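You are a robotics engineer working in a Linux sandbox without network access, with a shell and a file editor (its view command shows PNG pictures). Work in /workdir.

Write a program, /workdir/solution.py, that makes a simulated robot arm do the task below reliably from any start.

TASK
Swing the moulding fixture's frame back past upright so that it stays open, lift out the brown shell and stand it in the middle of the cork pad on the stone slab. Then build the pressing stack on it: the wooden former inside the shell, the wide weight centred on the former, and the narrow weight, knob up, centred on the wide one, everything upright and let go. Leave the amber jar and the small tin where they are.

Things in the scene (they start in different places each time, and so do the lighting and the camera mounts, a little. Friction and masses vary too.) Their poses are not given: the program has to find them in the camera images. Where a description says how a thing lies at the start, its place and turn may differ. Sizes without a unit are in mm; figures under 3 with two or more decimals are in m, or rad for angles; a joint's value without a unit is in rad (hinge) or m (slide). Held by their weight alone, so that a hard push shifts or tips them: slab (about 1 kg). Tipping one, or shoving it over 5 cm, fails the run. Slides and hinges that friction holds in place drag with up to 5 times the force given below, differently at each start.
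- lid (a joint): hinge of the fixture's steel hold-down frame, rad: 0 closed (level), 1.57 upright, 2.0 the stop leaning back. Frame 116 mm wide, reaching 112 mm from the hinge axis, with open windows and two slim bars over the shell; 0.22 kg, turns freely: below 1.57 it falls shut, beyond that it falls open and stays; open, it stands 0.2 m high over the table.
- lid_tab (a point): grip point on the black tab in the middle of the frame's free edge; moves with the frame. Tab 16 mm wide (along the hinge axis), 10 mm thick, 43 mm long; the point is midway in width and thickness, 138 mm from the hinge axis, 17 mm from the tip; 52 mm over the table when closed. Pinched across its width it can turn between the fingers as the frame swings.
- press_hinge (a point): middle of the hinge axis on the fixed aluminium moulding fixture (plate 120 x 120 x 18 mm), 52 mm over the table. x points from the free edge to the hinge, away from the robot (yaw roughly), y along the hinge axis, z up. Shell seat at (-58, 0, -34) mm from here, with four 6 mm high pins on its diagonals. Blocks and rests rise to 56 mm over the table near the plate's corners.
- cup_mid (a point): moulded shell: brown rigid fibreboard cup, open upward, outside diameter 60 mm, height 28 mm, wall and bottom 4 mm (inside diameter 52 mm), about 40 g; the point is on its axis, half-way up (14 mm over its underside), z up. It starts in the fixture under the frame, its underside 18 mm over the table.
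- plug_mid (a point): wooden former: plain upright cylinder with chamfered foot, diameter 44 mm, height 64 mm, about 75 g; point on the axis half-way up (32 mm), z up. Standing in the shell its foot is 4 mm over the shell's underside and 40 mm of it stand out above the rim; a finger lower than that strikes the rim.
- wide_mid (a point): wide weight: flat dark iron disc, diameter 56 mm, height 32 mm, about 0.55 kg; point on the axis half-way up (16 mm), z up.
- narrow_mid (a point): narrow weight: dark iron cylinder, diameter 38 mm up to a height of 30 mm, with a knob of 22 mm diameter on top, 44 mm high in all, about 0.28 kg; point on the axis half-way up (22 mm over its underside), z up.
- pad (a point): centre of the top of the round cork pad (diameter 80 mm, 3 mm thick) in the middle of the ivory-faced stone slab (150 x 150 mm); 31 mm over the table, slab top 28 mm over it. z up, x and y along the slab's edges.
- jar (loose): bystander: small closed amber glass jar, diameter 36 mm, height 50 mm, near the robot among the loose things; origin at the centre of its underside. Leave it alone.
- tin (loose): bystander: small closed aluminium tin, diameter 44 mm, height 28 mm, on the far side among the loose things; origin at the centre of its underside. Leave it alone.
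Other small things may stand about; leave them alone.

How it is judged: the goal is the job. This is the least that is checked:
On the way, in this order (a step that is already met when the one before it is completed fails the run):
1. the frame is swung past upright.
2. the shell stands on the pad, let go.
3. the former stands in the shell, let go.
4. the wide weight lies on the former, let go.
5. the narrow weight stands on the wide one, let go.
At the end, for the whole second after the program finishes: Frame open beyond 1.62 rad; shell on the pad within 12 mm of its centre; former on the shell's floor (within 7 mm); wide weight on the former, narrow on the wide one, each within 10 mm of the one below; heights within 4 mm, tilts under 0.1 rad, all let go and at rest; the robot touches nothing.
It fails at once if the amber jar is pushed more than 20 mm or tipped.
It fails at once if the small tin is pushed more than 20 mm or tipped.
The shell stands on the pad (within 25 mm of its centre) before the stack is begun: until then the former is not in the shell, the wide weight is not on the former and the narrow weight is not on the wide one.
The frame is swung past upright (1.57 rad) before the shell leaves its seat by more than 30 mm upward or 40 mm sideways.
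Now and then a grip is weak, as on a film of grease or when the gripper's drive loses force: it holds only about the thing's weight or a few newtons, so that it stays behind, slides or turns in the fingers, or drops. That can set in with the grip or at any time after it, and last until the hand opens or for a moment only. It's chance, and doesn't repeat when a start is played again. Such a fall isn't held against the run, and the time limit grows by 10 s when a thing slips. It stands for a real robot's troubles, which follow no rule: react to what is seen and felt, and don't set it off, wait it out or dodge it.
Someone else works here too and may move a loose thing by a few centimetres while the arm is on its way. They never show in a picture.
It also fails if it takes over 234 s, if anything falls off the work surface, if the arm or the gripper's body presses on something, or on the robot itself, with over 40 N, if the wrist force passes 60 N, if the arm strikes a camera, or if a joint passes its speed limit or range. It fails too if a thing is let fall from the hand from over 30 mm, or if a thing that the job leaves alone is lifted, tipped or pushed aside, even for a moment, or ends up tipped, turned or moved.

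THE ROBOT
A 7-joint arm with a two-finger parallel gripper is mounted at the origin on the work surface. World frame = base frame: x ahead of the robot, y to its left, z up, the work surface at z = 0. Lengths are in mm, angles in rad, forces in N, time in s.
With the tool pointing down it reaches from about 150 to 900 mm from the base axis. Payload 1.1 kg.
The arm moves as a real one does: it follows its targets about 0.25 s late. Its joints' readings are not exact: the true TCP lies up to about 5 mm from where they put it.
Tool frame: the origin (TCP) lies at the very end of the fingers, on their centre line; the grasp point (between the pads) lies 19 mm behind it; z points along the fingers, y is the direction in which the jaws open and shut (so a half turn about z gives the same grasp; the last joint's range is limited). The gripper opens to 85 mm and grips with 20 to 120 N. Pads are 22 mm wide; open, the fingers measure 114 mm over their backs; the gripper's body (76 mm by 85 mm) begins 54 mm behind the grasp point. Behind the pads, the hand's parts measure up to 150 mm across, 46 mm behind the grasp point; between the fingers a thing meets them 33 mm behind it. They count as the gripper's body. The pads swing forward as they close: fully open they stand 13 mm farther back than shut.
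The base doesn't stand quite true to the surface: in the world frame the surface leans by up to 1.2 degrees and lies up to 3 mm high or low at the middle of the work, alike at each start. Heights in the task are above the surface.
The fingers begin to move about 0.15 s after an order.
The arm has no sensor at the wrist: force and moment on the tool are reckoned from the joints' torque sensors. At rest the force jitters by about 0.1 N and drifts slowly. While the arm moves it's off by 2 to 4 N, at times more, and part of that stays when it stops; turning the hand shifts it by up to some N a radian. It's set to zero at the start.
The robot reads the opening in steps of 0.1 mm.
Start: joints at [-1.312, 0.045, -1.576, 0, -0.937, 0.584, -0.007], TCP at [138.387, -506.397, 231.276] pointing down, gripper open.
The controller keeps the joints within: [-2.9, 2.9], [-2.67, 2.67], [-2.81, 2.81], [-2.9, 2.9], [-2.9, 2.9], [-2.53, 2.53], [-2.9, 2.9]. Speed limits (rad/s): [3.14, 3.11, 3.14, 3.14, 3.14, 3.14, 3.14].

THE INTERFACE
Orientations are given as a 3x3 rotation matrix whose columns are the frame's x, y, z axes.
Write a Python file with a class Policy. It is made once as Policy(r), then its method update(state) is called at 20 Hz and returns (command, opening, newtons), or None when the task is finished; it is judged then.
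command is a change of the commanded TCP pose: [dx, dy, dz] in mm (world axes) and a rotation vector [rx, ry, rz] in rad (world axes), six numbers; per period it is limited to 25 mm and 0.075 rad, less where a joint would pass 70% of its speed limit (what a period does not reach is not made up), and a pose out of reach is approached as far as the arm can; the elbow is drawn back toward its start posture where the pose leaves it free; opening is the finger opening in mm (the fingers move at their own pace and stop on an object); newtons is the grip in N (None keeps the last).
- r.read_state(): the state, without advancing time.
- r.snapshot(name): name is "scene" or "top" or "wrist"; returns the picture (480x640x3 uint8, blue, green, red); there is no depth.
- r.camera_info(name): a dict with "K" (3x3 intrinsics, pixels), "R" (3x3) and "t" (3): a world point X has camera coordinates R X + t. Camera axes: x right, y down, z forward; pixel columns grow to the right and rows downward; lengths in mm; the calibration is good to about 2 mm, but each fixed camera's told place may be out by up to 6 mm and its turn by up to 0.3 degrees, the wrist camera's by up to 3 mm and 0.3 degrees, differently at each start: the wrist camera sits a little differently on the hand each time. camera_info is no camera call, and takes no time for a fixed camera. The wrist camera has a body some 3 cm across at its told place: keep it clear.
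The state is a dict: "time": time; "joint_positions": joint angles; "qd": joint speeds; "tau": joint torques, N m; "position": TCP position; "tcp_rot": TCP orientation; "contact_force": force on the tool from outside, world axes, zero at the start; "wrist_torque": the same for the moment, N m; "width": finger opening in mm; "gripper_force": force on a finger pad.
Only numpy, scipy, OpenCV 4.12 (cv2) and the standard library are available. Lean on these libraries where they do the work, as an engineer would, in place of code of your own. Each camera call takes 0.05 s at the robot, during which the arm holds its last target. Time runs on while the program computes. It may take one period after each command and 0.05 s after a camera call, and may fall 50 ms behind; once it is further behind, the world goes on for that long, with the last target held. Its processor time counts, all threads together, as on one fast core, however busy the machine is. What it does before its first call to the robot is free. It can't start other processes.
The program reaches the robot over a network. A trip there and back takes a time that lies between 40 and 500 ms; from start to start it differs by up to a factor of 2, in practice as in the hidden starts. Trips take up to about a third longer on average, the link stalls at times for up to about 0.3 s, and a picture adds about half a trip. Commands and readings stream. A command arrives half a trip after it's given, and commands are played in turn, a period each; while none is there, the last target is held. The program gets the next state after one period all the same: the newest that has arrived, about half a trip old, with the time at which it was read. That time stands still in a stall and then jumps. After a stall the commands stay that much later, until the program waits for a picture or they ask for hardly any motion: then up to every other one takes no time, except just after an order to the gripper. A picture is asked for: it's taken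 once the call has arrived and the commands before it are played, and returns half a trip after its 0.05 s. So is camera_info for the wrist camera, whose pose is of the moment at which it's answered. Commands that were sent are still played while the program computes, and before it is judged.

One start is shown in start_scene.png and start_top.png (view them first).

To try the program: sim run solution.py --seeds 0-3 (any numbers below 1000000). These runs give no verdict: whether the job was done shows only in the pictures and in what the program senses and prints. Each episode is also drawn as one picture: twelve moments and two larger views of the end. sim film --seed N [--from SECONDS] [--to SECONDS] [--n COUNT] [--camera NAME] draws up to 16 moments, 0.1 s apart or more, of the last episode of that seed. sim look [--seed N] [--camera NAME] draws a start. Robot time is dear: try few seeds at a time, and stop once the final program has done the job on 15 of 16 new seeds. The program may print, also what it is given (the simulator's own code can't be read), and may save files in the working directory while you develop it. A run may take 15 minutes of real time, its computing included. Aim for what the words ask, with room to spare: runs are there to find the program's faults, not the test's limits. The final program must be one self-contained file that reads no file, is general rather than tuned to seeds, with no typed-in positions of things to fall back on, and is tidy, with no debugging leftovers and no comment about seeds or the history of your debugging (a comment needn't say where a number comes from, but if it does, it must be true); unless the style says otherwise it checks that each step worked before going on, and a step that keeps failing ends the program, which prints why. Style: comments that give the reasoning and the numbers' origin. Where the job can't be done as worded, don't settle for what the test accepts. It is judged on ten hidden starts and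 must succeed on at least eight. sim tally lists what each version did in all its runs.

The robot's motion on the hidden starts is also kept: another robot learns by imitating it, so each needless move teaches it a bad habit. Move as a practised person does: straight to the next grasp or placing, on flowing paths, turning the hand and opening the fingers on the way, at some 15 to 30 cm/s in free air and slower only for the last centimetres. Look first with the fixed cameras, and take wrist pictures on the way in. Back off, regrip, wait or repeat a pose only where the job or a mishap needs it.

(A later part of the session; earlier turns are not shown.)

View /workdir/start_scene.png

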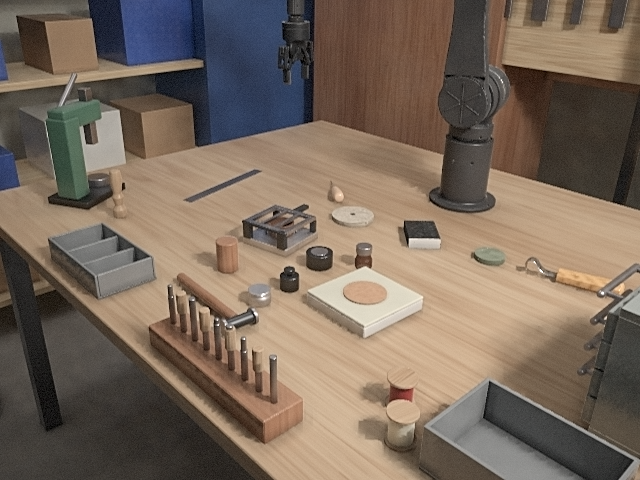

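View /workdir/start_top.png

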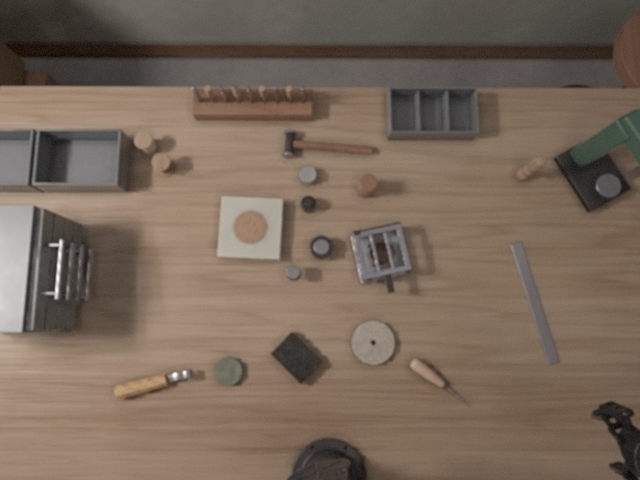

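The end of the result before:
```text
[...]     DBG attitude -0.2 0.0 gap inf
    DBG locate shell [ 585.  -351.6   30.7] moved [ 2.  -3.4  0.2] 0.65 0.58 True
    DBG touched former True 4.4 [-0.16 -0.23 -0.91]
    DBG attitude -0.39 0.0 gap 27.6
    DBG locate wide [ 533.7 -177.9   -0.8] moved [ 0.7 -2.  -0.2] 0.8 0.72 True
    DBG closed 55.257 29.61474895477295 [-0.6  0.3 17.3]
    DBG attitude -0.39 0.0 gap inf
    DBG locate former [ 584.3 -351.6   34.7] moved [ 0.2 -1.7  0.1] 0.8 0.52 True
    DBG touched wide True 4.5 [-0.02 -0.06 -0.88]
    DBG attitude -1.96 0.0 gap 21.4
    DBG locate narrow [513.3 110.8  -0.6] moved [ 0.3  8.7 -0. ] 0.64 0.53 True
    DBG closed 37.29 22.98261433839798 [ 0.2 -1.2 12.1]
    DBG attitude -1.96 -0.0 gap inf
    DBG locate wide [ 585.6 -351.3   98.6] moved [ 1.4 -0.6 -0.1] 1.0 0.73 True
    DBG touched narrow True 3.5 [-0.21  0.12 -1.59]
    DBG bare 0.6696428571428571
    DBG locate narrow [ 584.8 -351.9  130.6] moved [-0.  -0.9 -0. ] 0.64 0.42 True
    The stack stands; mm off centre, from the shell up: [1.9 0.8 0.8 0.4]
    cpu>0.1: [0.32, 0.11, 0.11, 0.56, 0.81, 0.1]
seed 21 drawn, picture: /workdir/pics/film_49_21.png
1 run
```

```bash
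cd /workdir && python3 -m pyflakes solution.py; awk 'length>120' solution.py | wc -l; grep -n -i "dbg\|seed\|debug" solution.py; wc -l solution.py; diff solution.py solution_dbg.py | head -60; cat solution.py
```

```text
0
1244 solution.py
421a422
>     print("DBG mount", fit.x.round(2), fit.fun.round(2), np.round(corners, 2).ravel())
618a620
>         for a, c in results[:4]: print("DBG search", name, round(a, 2), c.p.round(), c.R[:, 2].round(2))
767a770
>         print("DBG travel spare", round(best[0], 1), "apex", best[1][:, 2].max().round())
822a826
>                     print("DBG closed", now, self.state["gripper_force"], self.force().round(1))
847a852
>         print("DBG attitude", yaws[k].round(2), tilts[k].round(2), "gap", gap[k].round(1))
868a874
>         print("DBG look", round(self.state["time"], 2), (tool.p - self.p).round(2))
882a889
>         print("DBG locate", name, pose.p.round(1), "moved", (pose.p - guess.p).round(1), round(share, 2), score.max().round(2), view.resembles(name, pose, True))
893a901
>         print("DBG stack shift", shift, score.max().round(2))
918a927
>         print("DBG grain", seen)
937c946,948
<         return view.fit(edges, pose, [3, 3, 4, 0.003, 0.003, 0.03])
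---
>         pose, share = view.fit(edges, pose, [3, 3, 4, 0.003, 0.003, 0.03])
>         print("DBG frame", pose.p.round(1), (pose.p - hinge.p).round(1), round(share, 2))
>         return pose, share
957a969
>         print("DBG load", name, (relative(tool, pose).p - held.p).round(1), round(share, 2))
965a978,979
>             new = relative(tool, slipped)
>             print("DBG slipped?", (new.p - held.p).round(1), (new.R[:, 2] - held.R[:, 2]).round(3), round(better, 2))
1131a1146
>         print("DBG touched", name, creeping, round(self.force()[2] - free, 1), (self.tool().p - goal).round(2))
1164a1180
>         print("DBG bare", bare)
"""Open the moulding fixture, stand its shell on the cork pad and build the pressing stack on it.

The fixed cameras give the layout to about a centimetre. Each grasp and each placing is then aimed
from one wrist picture, taken on the way in, by fitting the known outline of the thing to its edges.
Units are mm, rad, N and s. A round thing's pose is the centre of its underside and its axis.
"""
from collections import Counter, namedtuple
from functools import cached_property

import cv2
import numpy as np
from scipy.ndimage import gaussian_filter1d
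from scipy.optimize import least_squares
from scipy.spatial import cKDTree

DT = 0.05
UP = np.array([0.0, 0.0, 1.0])
Pose = namedtuple("Pose", "p R")

# drums: (radius, from height, to height); bevel: how much smaller the upper rims look in pictures;
# marks: radius of a further circle on the top face; floor: height on which the next thing stands;
# hold: height at which the pads take it; grip: N, several times its weight, yet light enough
# to let it slide in the pads if it is set down too hard.
Shape = namedtuple("Shape", "drums bevel marks floor hold grip")
SHAPES = {
    "pad": Shape([(40, -3, 0)], 0, [], 0, None, None),
    "shell": Shape([(30, 0, 28)], 0.7, [25.4], 4, 20, 20),
    "former": Shape([(22, 3, 64)], 0.7, [], 64, 45, 20),
    "wide": Shape([(28, 0, 32)], 0.8, [18.1], 32, 19, 28),
    "narrow": Shape([(19, 0, 30), (11, 30, 44)], 0.75, [], 44, 19, 22),
}
STACK = ["pad", "shell", "former", "wide", "narrow"]

HINGE_HEIGHT, SLAB_TOP, PAD_TOP = 52, 28, 31
SEAT = np.array([-58.0, 0.0, -34.0])
TAB_RADIUS, TAB_WIDTH = 138, 16
FRAME_STOP = 2.0
FRAME_RELEASE = 1.9

# Inner corners of the open fingers' ends in the tool frame, as the wrist camera sees them on
# average over its varying mounts.
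FINGER_TIPS = np.array([[9.0, -42.5, -15.6], [9.0, 42.5, -15.6]])

# The stated start pose, which is the first target, less the reading at the start.
START_SAG = np.array([0.07, -0.36, 0.65])

ALL_YAWS = np.linspace(-np.pi, np.pi, 32, endpoint=False)
BITE = 12          # how far the finger ends reach past the held point
FREE_SPEED = 270
ACCELERATION = 650
LEAD = 0.09        # the servo's own lag, measured as 0.1 s; targets run ahead by nearly that much
TURN_LEVER = 250   # mm of path counted per rad, which keeps turns under the 1.5 rad/s command limit


class Mishap(Exception):
    """A step went wrong in a way that another try may mend."""


class FrameShut(Mishap):
    """The frame is not leaning on its stop."""


class StackUpset(Mishap):
    """The thing placed last is not as it should be."""


class Failure(Exception):
    """The job cannot go on."""


# ---------------------------------------------------------------------------------- geometry

def turn(*vector):
    return cv2.Rodrigues(np.array(vector, float))[0]


# The surface in the base frame, measured by touching down at three places; it is alike at each
# start. All else is reckoned in this frame, and the wrist pictures refine the height as they come.
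TABLE = Pose(np.array([0.0, 0.0, -2.1]), turn(0.0198, 0, 0))


def hand_rotation(yaw, tilt):
    """Hand pointing down with the camera towards `yaw`, tilted about the line of the jaws."""
    return turn(0, 0, yaw) @ np.diag([1.0, -1.0, -1.0]) @ turn(0, tilt, 0)


def heading(yaw):
    return np.array([np.cos(yaw), np.sin(yaw), 0.0])


def upright(p):
    return Pose(np.array(p, float), np.eye(3))


def apply(pose, points):
    return np.asarray(points, float) @ pose.R.T + pose.p


def compose(a, b):
    return Pose(apply(a, b.p), a.R @ b.R)


def relative(a, b):
    return Pose(a.R.T @ (b.p - a.p), a.R.T @ b.R)


def lean(pose):
    return np.arccos(np.clip(pose.R[2, 2], -1, 1))


def swivel(pose):
    """Doubt about a thing's turn on the table; it only matters for one that lies on its side."""
    return 0.1 if 1 < lean(pose) < 2 else 1e-4


def radius(name):
    return SHAPES[name].drums[0][0]


def height(name):
    return SHAPES[name].drums[-1][2]


def by_the_ends(held):
    """Whether a thing with this pose in the tool frame has its axis along the line of the jaws."""
    return abs(held.R[1, 2]) > 0.7


def girth(name, held):
    """Opening at which the pads meet the thing."""
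    return height(name) if by_the_ends(held) else 2 * radius(name)


def opening_for(name, held):
    return min(girth(name, held) + 22, 80)


def circle(r, z, count):
    a = np.linspace(0, 2 * np.pi, count, endpoint=False)
    return np.column_stack([r * np.cos(a), r * np.sin(a), np.full(count, float(z))])


def lattice(xs, ys, zs):
    return np.stack(np.meshgrid(xs, ys, zs, indexing="ij"), -1).reshape(-1, 3).astype(float)


def span(a, b, step):
    return np.linspace(a, b, int(np.ceil(abs(b - a) / step)) + 1)


def bezier(*control, count=40):
    u = np.linspace(0, 1, count)[:, None, None]
    points = np.array(control, float)[None]
    while points.shape[1] > 1:
        points = (1 - u) * points[:, :-1] + u * points[:, 1:]
    return points[:, 0]


def finger_setback(opening):
    """The pads swing on an arc; this one stands 13 mm back at 85 mm, as the gripper's data say."""
    return 57.15 * (0.9947 - np.sqrt(1 - (opening / 114.3 - 0.102) ** 2))


def hand_boxes(opening):
    """(x from, x to, y from, y to, front z) in the tool frame; each box runs on to the rear."""
    h, tip = opening / 2, -finger_setback(opening)
    side = [(-11, 11, h, h + 14.5, tip), (-20, 20, h, h + 22, tip - 36)]
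    return np.array(side + [(a, b, -d, -c, z) for a, b, c, d, z in side] + [
        (-20, 20, -75, 75, -54),     # knuckles and palm
        (-43, 43, -43, 43, -73),     # body
        (40, 86, -12, 27, -123),     # camera
        (-55, 55, -55, 55, -170)])   # wrist


def clearance(points, positions, rotations, opening, load=None):
    """Gap from the hand, and the thing in it, to the nearest point, for each hand pose."""
    if not len(points):
        return np.full(len(positions), np.inf)
    local = ((points[None] - positions[:, None]) @ rotations).astype(np.float32)
    x, y, z = np.moveaxis(local, -1, 0).copy()
    gap = np.full(len(positions), np.inf)

    def nearest(*outside):
        depth = np.minimum(np.maximum.reduce(outside), 0)
        return (np.sqrt(sum(np.maximum(d, 0) ** 2 for d in outside)) + depth).min(1)

    for x0, x1, y0, y1, front in hand_boxes(opening).astype(np.float32):
        gap = np.minimum(gap, nearest(np.maximum(x0 - x, x - x1), np.maximum(y0 - y, y - y1), z - front))
    if load:
        name, pose = load
        x, y, z = np.moveaxis((local - pose.p) @ pose.R, -1, 0)
        gap = np.minimum(gap, nearest(np.hypot(x, y) - radius(name), np.maximum(-z, z - height(name))))
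    return gap


# ---------------------------------------------------------------------------------- outlines

def segment(a, b, step=3):
    a, b = np.array(a, float), np.array(b, float)
    length = np.linalg.norm(b - a)
    points = np.linspace(a, b, int(length / step) + 2)
    return np.hstack([points, np.tile((b - a) / length, (len(points), 1))])


def frame_outline():
    """Upper outer edges of the closed frame and its tab about the hinge; rows are point, tangent."""
    edges = [segment((-153, -6, 5), (-153, 6, 5), 1.5) - [2, 0, 0, 0, 0, 0]]
    for s in (-1, 1):
        edges += [segment((-108, 58 * s, 4), (-14, 58 * s, 4)),
                  segment((-112, 13 * s, 4), (-112, 54 * s, 4)),
                  segment((-152, 8 * s, 5), (-116, 8 * s, 5))]
    return np.vstack(edges)


def rails_outline():
    """Edges of the frame's side rails and bars near the hinge, which show best when it is open."""
    return np.vstack([segment((-60, s * y, 0), (-12, s * y, 0), 1.5) for s in (-1, 1) for y in (14.5, 20.5, 46, 58)])


def outline(name, pose, eye, sides=False):
    """Edges of a round thing that face the eye, in its own frame; rows are point, tangent.

    Sides mirror the table at a glancing angle, so those of an upright thing are left out unless asked for.
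    """
    shape, sides = SHAPES[name], sides or lean(pose) > 1
    eye = pose.R.T @ (eye - pose.p)
    out = circle(1, 0, 56)
    along = np.cross(UP, out)
    edges = []

    def add_circle(r, z, seen):
        edges.append(np.hstack([out * r + z * UP, along])[seen])

    for r, low, high in shape.drums:
        facing = out @ eye > r
        add_circle(r - shape.bevel, high, facing | (eye[2] > high))
        if sides:
            if low < 10:
                add_circle(r - shape.bevel, low, facing | (eye[2] < low))
            if np.hypot(*eye[:2]) > r:
                for s in (-1, 1):
                    e = 0.987 * r * heading(np.arctan2(eye[1], eye[0]) + s * np.arccos(r / np.hypot(*eye[:2])))
                    edges.append(segment(e + (low + 2) * UP, e + (high - 2) * UP))
    for r in shape.marks:
        add_circle(r, height(name), np.full(len(out), eye[2] > height(name) + 30))
    return np.vstack(edges)


def hull_points(name):
    return np.vstack([circle(r, z, 20) for r, low, high in SHAPES[name].drums for z in (low, high)])


# ---------------------------------------------------------------------------------- pictures

def sample(image, uv):
    uv = np.asarray(uv, np.float32)
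    return cv2.remap(image, uv[..., 0], uv[..., 1], cv2.INTER_LINEAR)


class View:
    """A picture with the pose of its camera (columns of R are the camera's axes)."""

    def __init__(self, image, K, camera):
        self.image, self.K, self.camera, self.eye = image, K, camera, camera.p
        # Brightness and two colour differences; the latter count more, since shadows lack them.
        mix = np.array([[0.2, 0.5, 0.3], [0, -2.0, 2.0], [1.0, -0.5, -0.5]], np.float32)
        self.colour = cv2.GaussianBlur(cv2.transform(image.astype(np.float32), mix), (0, 0), 0.9)
        self.open = np.ones(image.shape[:2], np.uint8)

    def pixels(self, points):
        q = (points - self.eye) @ (self.camera.R @ self.K.T)
        return q[..., :2] / q[..., 2:]

    def point_at(self, pixel, z):
        ray = self.camera.R @ np.linalg.solve(self.K, [*pixel, 1])
        return self.eye + ray * (z - self.eye[2]) / ray[2]

    def hide(self, points):
        """Ignore whatever lies behind the convex hull of these points."""
        hull = cv2.convexHull(self.pixels(points).round().astype(np.int32))
        cv2.fillConvexPoly(self.open, hull, 0)
        cv2.polylines(self.open, [hull], True, 0, 7)

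    def trace(self, edges, pose):
        """Pixels and unit normals of the edges, and which of them are in plain sight."""
        points = apply(pose, edges[:, :3])
        uv = self.pixels(points)
        t = self.pixels(points + 0.1 * edges[:, 3:] @ pose.R.T) - uv
        normal = t[:, ::-1] * [1, -1] / (np.linalg.norm(t, axis=1, keepdims=True) + 1e-9)
        return uv, normal, sample(self.open, uv[None])[0] > 0

    @cached_property
    def direction(self):
        """Edge direction as a doubled angle, of length near 1 on any clear edge, slightly spread."""
        gx, gy = (cv2.Sobel(self.colour, -1, *d, scale=1 / 8) for d in ((1, 0), (0, 1)))
        xx, yy, xy = (cv2.transform(g, np.ones((1, 3))) for g in (gx * gx, gy * gy, gx * gy))
        weight = 1 / (xx + yy + 16)
        return cv2.GaussianBlur(cv2.merge([(xx - yy) * weight, 2 * xy * weight]), (0, 0), 1.6)

    @cached_property
    def tones(self):
        return tones(self.image, slice(0, 300, 4))    # the rows above the fingers

    def resembles(self, name, pose, wary):
        """Whether the colours inside the outline suit the thing; edges alone confuse the round things.

        The limits lie between the tones measured on the things in wrist pictures. Those that a
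        shadow can upset apply only when wary, that is, when the thing might be anywhere.
        """
        lying, inverted = 1 < lean(pose) < 2, lean(pose) >= 2
        r, low, high = SHAPES[name].drums[0]
        z = (low + high) / 2 if lying else low if inverted else high

        def tone(*shares):
            uv = self.pixels(apply(pose, np.vstack([circle(r * share, z, 20) for share in shares])))
            return [np.median(sample(f, uv[None])) for f in self.tones[:2]]

        light, red = tone(0.2, 0.45, 0.7)
        if name == "former":
            return red > 0.03 and (not wary or light > -0.6)
        if name == "shell":     # from above, the rim is lighter than the wall inside it
            hollow = tone(0.92)[0] - tone(0.74)[0] > 0.1
            return red > 0.03 and light < -0.2 and (not wary or lying or hollow != inverted)
        bright_centre = not lying and tone(0.3)[0] - tone(0.82)[0] > 0.3
        if name == "wide" and not (lying or inverted):
            return red < 0.03 and (not wary or bright_centre)
        return name == "pad" or red < 0.04 and (not wary or light < -0.4 and not bright_centre)

    def grain(self, pose):
        """The fine pattern on the former's upper end, by angle (rows) and radius, of unit length."""
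        radii = np.linspace(3, 18, 24)
        uv = self.pixels(apply(pose, np.stack([circle(r, height("former"), 120) for r in radii], 1)))
        light = self.tones[0]
        pattern = sample(light - cv2.GaussianBlur(light, (0, 0), 5), uv) * np.sqrt(radii)
        pattern -= pattern.mean()
        return pattern / np.linalg.norm(pattern)

    def scan(self, edges, pose, shifts):
        """How well the picture's edges agree with the outline at each shift of the pose."""
< truncated lines 375-1003 >
...ter > share + 0.2 and (np.linalg.norm(change.p) > 4 or lean(change) > 0.09):
                pose, share, self.slid = slipped, better, True
        if share > 0.45:
            self.load = name, relative(tool, pose)
        view.hide(apply(compose(tool, self.load[1]), hull_points(name)))

    # ------------------------------------------------------------------------------ the steps

    def survey(self):
        robot = self.robot
        top, scene = (told_view(robot.snapshot(name), robot.camera_info(name)) for name in ("top", "scene"))
        told = told_view(robot.snapshot("wrist"), robot.camera_info("wrist"))
        self.state = robot.read_state()
        self.K = told.K
        self.mount = true_mount(told.image, told.K, relative(self.tool(), told.camera))
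        self.bench = Bench(top, scene)

    def swing_frame(self):
        """Pinch the tab from above and lead it along its arc; it turns between the pads."""
        bench = self.bench

        def tab(angle):
            return apply(bench.hinge, [-TAB_RADIUS * np.cos(angle), 0, TAB_RADIUS * np.sin(angle)]) - BITE * UP

        def facing():
            return np.arctan2(bench.hinge.R[1, 0], bench.hinge.R[0, 0])

        yield from self.travel(tab(0) + 65 * UP, facing(), 0, opening=40, lift=40 if bench.frame_swung else 0)
        view = yield from self.look()
        hinge, share = self.locate_frame(view, 24, 0.12)
        if share < 0.55:
            if bench.frame_swung:    # it got away beyond upright; the look at the shell will confirm that
                return
            raise Mishap("the closed frame was not recognised")
        if not bench.levels:    # the first close look shows the top camera's error, which all things share
            error = (apply(hinge, SEAT) - apply(bench.hinge, SEAT)) * [1, 1, 0]
            bench.shift(error, STACK)
            bench.clutter += error
        bench.hinge, bench.things["shell"] = hinge, upright(apply(hinge, SEAT))
        bench.levels.append(hinge.p - HINGE_HEIGHT * UP)
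        strain = self.guard(34, "while swinging the frame")
        yield from self.descend(tab(0), facing(), 0, UP, 28, 70, self.guard(20, "at the tab"))
        yield from self.close(TAB_WIDTH, 20, "tab")
        bench.frame_swung = True    # from here on, paths must allow for it

        def watch():
            strain()
            if self.state["width"] < TAB_WIDTH - 6:
                raise Mishap("the tab slipped out of the fingers")

        yield from self.follow(np.array([tab(a) for a in span(0, FRAME_RELEASE, 0.01)]), speed=170, watch=watch)
        for _ in range(30):    # the readings trail the targets: see the tab still held beyond upright
            watch()
            if relative(bench.hinge, self.tool()).p[0] > -TAB_RADIUS * np.cos(1.65):
                break
            yield np.zeros(6)
        yield from self.release(45)

    def as_held(self, name, yaw, tilt):
        return relative(Pose(self.p, hand_rotation(yaw, tilt)), self.bench.things[name])

    def grasp_position(self, name, yaw, tilt):
        pose, forward, held = self.bench.things[name], hand_rotation(yaw, tilt)[:, 2], self.as_held(name, yaw, tilt)
        hold = height(name) - SHAPES[name].hold if lean(pose) > 2 else SHAPES[name].hold
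        ends = apply(pose, (height(name) / 2 if by_the_ends(held) else hold) * UP) + BITE * forward
        # A tilted hand dips a corner of its pads, which must stay 5 mm over the ground.
        dip = apply(pose, hull_points(name))[:, 2].min() + 5 + 11 * abs(np.sin(tilt)) - ends[2]
        return ends + (finger_setback(girth(name, held)) + max(dip, 0) / forward[2]) * forward

    def plan_grasp(self, name, arrived=False):
        """Yaw, tilt and opening with which to come at the thing."""
        pose = self.bench.things[name]

        def best(options, favoured=None):
            opening = opening_for(name, self.as_held(name, *options[0]))
            yaw, tilt, gap = self.choose_attitude(options, lambda *a: self.grasp_position(name, *a),
                                                  opening, [name], favoured)
            return gap, yaw, tilt, opening

        # A fallen thing is given a quarter turn at a time, with the hand leaning 45 degrees each way.
        if lean(pose) > 2:
            plan = best([(yaw, np.pi / 4) for yaw in ALL_YAWS])
        elif lean(pose) > 1:
            yaw = np.arctan2(pose.R[1, 2], pose.R[0, 2])
            plan = best([(yaw, -np.pi / 4), (yaw + np.pi, np.pi / 4)])
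            # If it has rolled up against something it is first taken away by its ends. A hand that
            # has arrived keeps to its choice if it can, or it would waver between two near-equal ones.
            if plan[0] < (-3 if arrived else 5) or arrived and abs(self.tilt) < 0.1:
                plan = max(plan, best([(yaw - np.pi / 2, 0), (yaw + np.pi / 2, 0)]))
        else:    # a tilt gets the hand in under the open frame; facing the pad saves turning later
            way = self.bench.things["pad"].p - pose.p
            options = [(self.yaw, 0)] + [(yaw, tilt) for tilt in (0, -0.2, 0.2, -0.4, 0.4, -0.6) for yaw in ALL_YAWS]
            plan = best(options, None if name == "shell" else np.arctan2(way[1], way[0]))
        if plan[0] < -6:    # more than the obstacles' outlines are blurred
            raise Failure(f"there is no room for the hand around the {name}")
        return plan[1:]

    def pick(self, name, lift):
        bench = self.bench
        pose = bench.things[name]
        if lean(pose) < 1 and pose.p[2] < 10:
            pose.p[2] = bench.table(pose.p)
        yaw, tilt, opening = self.plan_grasp(name)
        depth = height(name) - SHAPES[name].hold + BITE if lean(pose) < 1 else 45
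        hover = self.grasp_position(name, yaw, tilt) - max(depth + 50, 85) * hand_rotation(yaw, tilt)[:, 2]
        yield from self.travel(hover, yaw, tilt, opening, lift)
        view = yield from self.look()
        if not bench.frame_seen_open:
            self.confirm_open(view)
        found = self.locate(view, name, 50)
        if found is None:
            raise Mishap(f"the {name} is not where it was")
        if name == "former" and lean(found) < 1 and self.wrong_end_up(view, found):
            bench.things[name] = Pose(found.p + height(name) * UP, turn(np.pi, 0, 0))
            return
        bench.things[name] = found
        if np.linalg.norm(found.p - pose.p) > 10 or lean(pose) > 1:
            yaw, tilt, self.opening = self.plan_grasp(name, arrived=True)
            if max(abs(yaw - self.yaw), 3 * abs(tilt - self.tilt)) > 0.9:    # too much of a turn for the descent
                return
        yield from self.descend(self.grasp_position(name, yaw, tilt), yaw, tilt, -hand_rotation(yaw, tilt)[:, 2],
                                depth + 12, 70, self.guard(20, f"at the {name}"))
        yield from self.close(girth(name, self.as_held(name, yaw, tilt)), SHAPES[name].grip, name)
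        held = relative(self.tool(), found)
        off_centre = apply(held, height(name) / 2 * UP) * [0, 1, 0]    # which the jaws take out
        self.load, self.slid = (name, Pose(held.p - off_centre, held.R)), False

    def carrying_pose(self, spot, yaw):
        """Hand position and tilt that put the load on the spot: standing, if a quarter turn will do."""
        name, held = self.load
        tilt = 0.0 if by_the_ends(held) else np.arctan2(held.R[0, 2], -held.R[2, 2])
        if abs(tilt) > 2:
            tilt -= np.sign(tilt) * np.pi / 2
        hull = apply(held, np.vstack([circle(radius(name), z, 20) for z in (0, height(name))]))
        hull = hull @ hand_rotation(yaw, tilt).T
        return spot - np.r_[hull[:, :2].mean(0), hull[:, 2].min()], tilt

    def carry(self, spot, rise, short, skip):
        """Bring the load to `rise` over the spot and `short` before it, with the camera leading."""
        way = spot - self.p
        tilt = self.carrying_pose(spot, 0)[1]
        options = [(yaw, tilt) for yaw in (self.yaw, *ALL_YAWS)]
        yaw = self.choose_attitude(options, lambda yaw, _: self.carrying_pose(spot, yaw)[0],
                                   opening_for(*self.load), skip, np.arctan2(way[1], way[0]))[0]
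        yield from self.travel(self.carrying_pose(spot + rise * UP - short * heading(yaw), yaw)[0], yaw, tilt)

    def set_down(self, spot, straight, doubt):
        """Lower the load until it is felt to stand, and let go. Its height is known to within `doubt`."""
        name = self.load[0]
        goal, tilt = self.carrying_pose(spot, self.yaw)
        free = self.force()[2]
        # The arm is stiff (8 N/mm, measured) and feels half a second late, so the stroke ends just
        # at the expected contact and only creeps on if there is none.
        yield from self.descend(goal + (doubt - 4.1) * UP, self.yaw, tilt, UP, straight, 40,
                                self.guard(25, f"under the {name}"))
        creeping = False
        for _ in range(140):
            self.check_load()
            # A weak grip lets the fingers slide on without any force; the next look will tell.
            felt = self.force()[2] - free > 3.5 and self.tool().p[2] < goal[2] + doubt + 3
            if felt or self.p[2] < goal[2] - doubt - 1:
                break
            creeping = creeping or self.still() and np.linalg.norm(self.tool().p - self.p) < 5
            yield self.step(self.p - 4 * DT * creeping * UP, self.yaw, tilt)
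        pose = compose(Pose(goal, self.R), self.load[1])
        self.bench.things[name] = pose if lean(pose) > 1 else upright(spot)
        yield from self.release(opening_for(*self.load))

    def put_aside(self):
        """Stand the load on a free part of the table."""
        name = self.load[0]
        spot = self.bench.free_spot(self.p, name)
        yield from self.carry(spot, 40, 0, [name])
        yield from self.pause(1.0)
        if self.still():
            self.catch_up()
        yield from self.set_down(spot, 20, 6)

    def place(self):
        bench = self.bench
        name, base = self.load[0], STACK[bench.built - 1]
        sunk = height(base) - SHAPES[base].floor
        if base == "pad":
            bench.things["pad"].p[2] = PAD_TOP + bench.table(bench.things["pad"].p)
        yield from self.carry(bench.spot(base), sunk + 42, 44, [name, base])    # from here the base shows past the load
        view = yield from self.look()
        if not self.locate_stack(view):
            raise StackUpset(f"the {base} is not in place")
        yield from self.set_down(bench.spot(base), sunk + 10, 5.5 if self.slid else 3)
        bench.built += 1

    def inspect(self):
        """Draw the hand back from the finished stack and see that it stands."""
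        yield from self.follow(np.linspace(self.p, self.p - 85 * self.R[:, 2], 10))
        view = yield from self.look()
        wide = self.bench.things["wide"]    # if all of its top shows, nothing stands on it
        bare = view.fit(outline("wide", wide, view.eye), wide, [1, 1, 0.2, 0.002, 0.002, 1e-4])[1]
        if bare > 0.8 or not self.locate_stack(view):
            raise StackUpset("the narrow weight is not in place")

    def find_again(self, name, near):
        """Look for a lost thing from above: first from close by, then over more of the table."""
        bench = self.bench
        for z, back in ((170, 65), (300, 65), (300, -150), (300, 250)):
            lookout = np.r_[(near - back * heading(self.yaw))[:2], max(z, bench.floor(near) + 130)]
            lookout[:2] *= np.clip(np.hypot(*lookout[:2]), 300, 720) / np.hypot(*lookout[:2])
            tall = bench.obstacles([name])
            while clearance(tall, lookout[None], hand_rotation(self.yaw, 0)[None], 85)[0] < 25:
                lookout[2] += 20
            yield from self.travel(lookout, self.yaw, 0, opening=85)
            pose = bench.search((yield from self.look()), name, near)
            if pose is not None:
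                bench.things[name] = pose if lean(pose) > 1 else upright(pose.p)
                if name == "former" and lean(pose) > 1:
                    self.ends_seen = []
                return
        raise Failure(f"the {name} cannot be found")

    def recover(self, mishap):
        """Bring what is known of the bench up to date, so that the job can be taken up again."""
        bench = self.bench
        near = self.tool().p
        if isinstance(mishap, StackUpset):
            if self.load:
                yield from self.put_aside()
            if bench.built == 1:
                raise Failure("the cork pad cannot be found")
            bench.built -= 1
            near = bench.things[STACK[bench.built]].p
        elif self.load and self.holding():    # it met something: back up to where it was free
            yield from self.follow(np.linspace(self.p, self.p + 45 * UP, 10), watch=self.check_load)
            return
        else:
            yield from self.release(max(self.state["width"], 2 * radius(STACK[bench.built]) + 20))
        name = STACK[bench.built]
        yield from self.find_again(name, near)
        if bench.in_place(name):
            bench.built += 1

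    def job(self):
        self.survey()
        bench, mishap, swung, lift = self.bench, None, False, 0
        setbacks = Counter()
        for _ in range(60):    # ten rounds do when nothing goes wrong
            try:
                if mishap:
                    pending, mishap = mishap, None
                    yield from self.recover(pending)
                elif not swung:
                    yield from self.swing_frame()
                    swung = True
                elif bench.built == len(STACK):
                    yield from self.inspect()
                    offsets = [np.linalg.norm((bench.things[name].p - bench.things[base].p)[:2])
                               for base, name in zip(STACK, STACK[1:])]
                    print("The stack stands; mm off centre, from the shell up:", np.round(offsets, 1))
                    return
                elif not self.load:
                    yield from self.pick(STACK[bench.built], lift)
                    lift = 25
                elif by_the_ends(self.load[1]) or abs(self.carrying_pose(self.p, 0)[1]) > 0.7:    # it had fallen over
                    yield from self.put_aside()
                else:
                    yield from self.place()
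            except Mishap as error:
                print(f"{self.state['time']:.1f} s: {error}")
                step = bench.built if swung else 0
                setbacks[step] += 1
                if setbacks[step] > 4:
                    raise Failure(f"{error}, and that step has now failed five times")
                swung = swung and not isinstance(error, FrameShut)
                if swung:
                    mishap = error
                else:
                    yield from self.release(45)
                    yield from self.pause(1.2)    # from near upright the frame is slow to fall
        raise Failure("putting things right leads nowhere")
```

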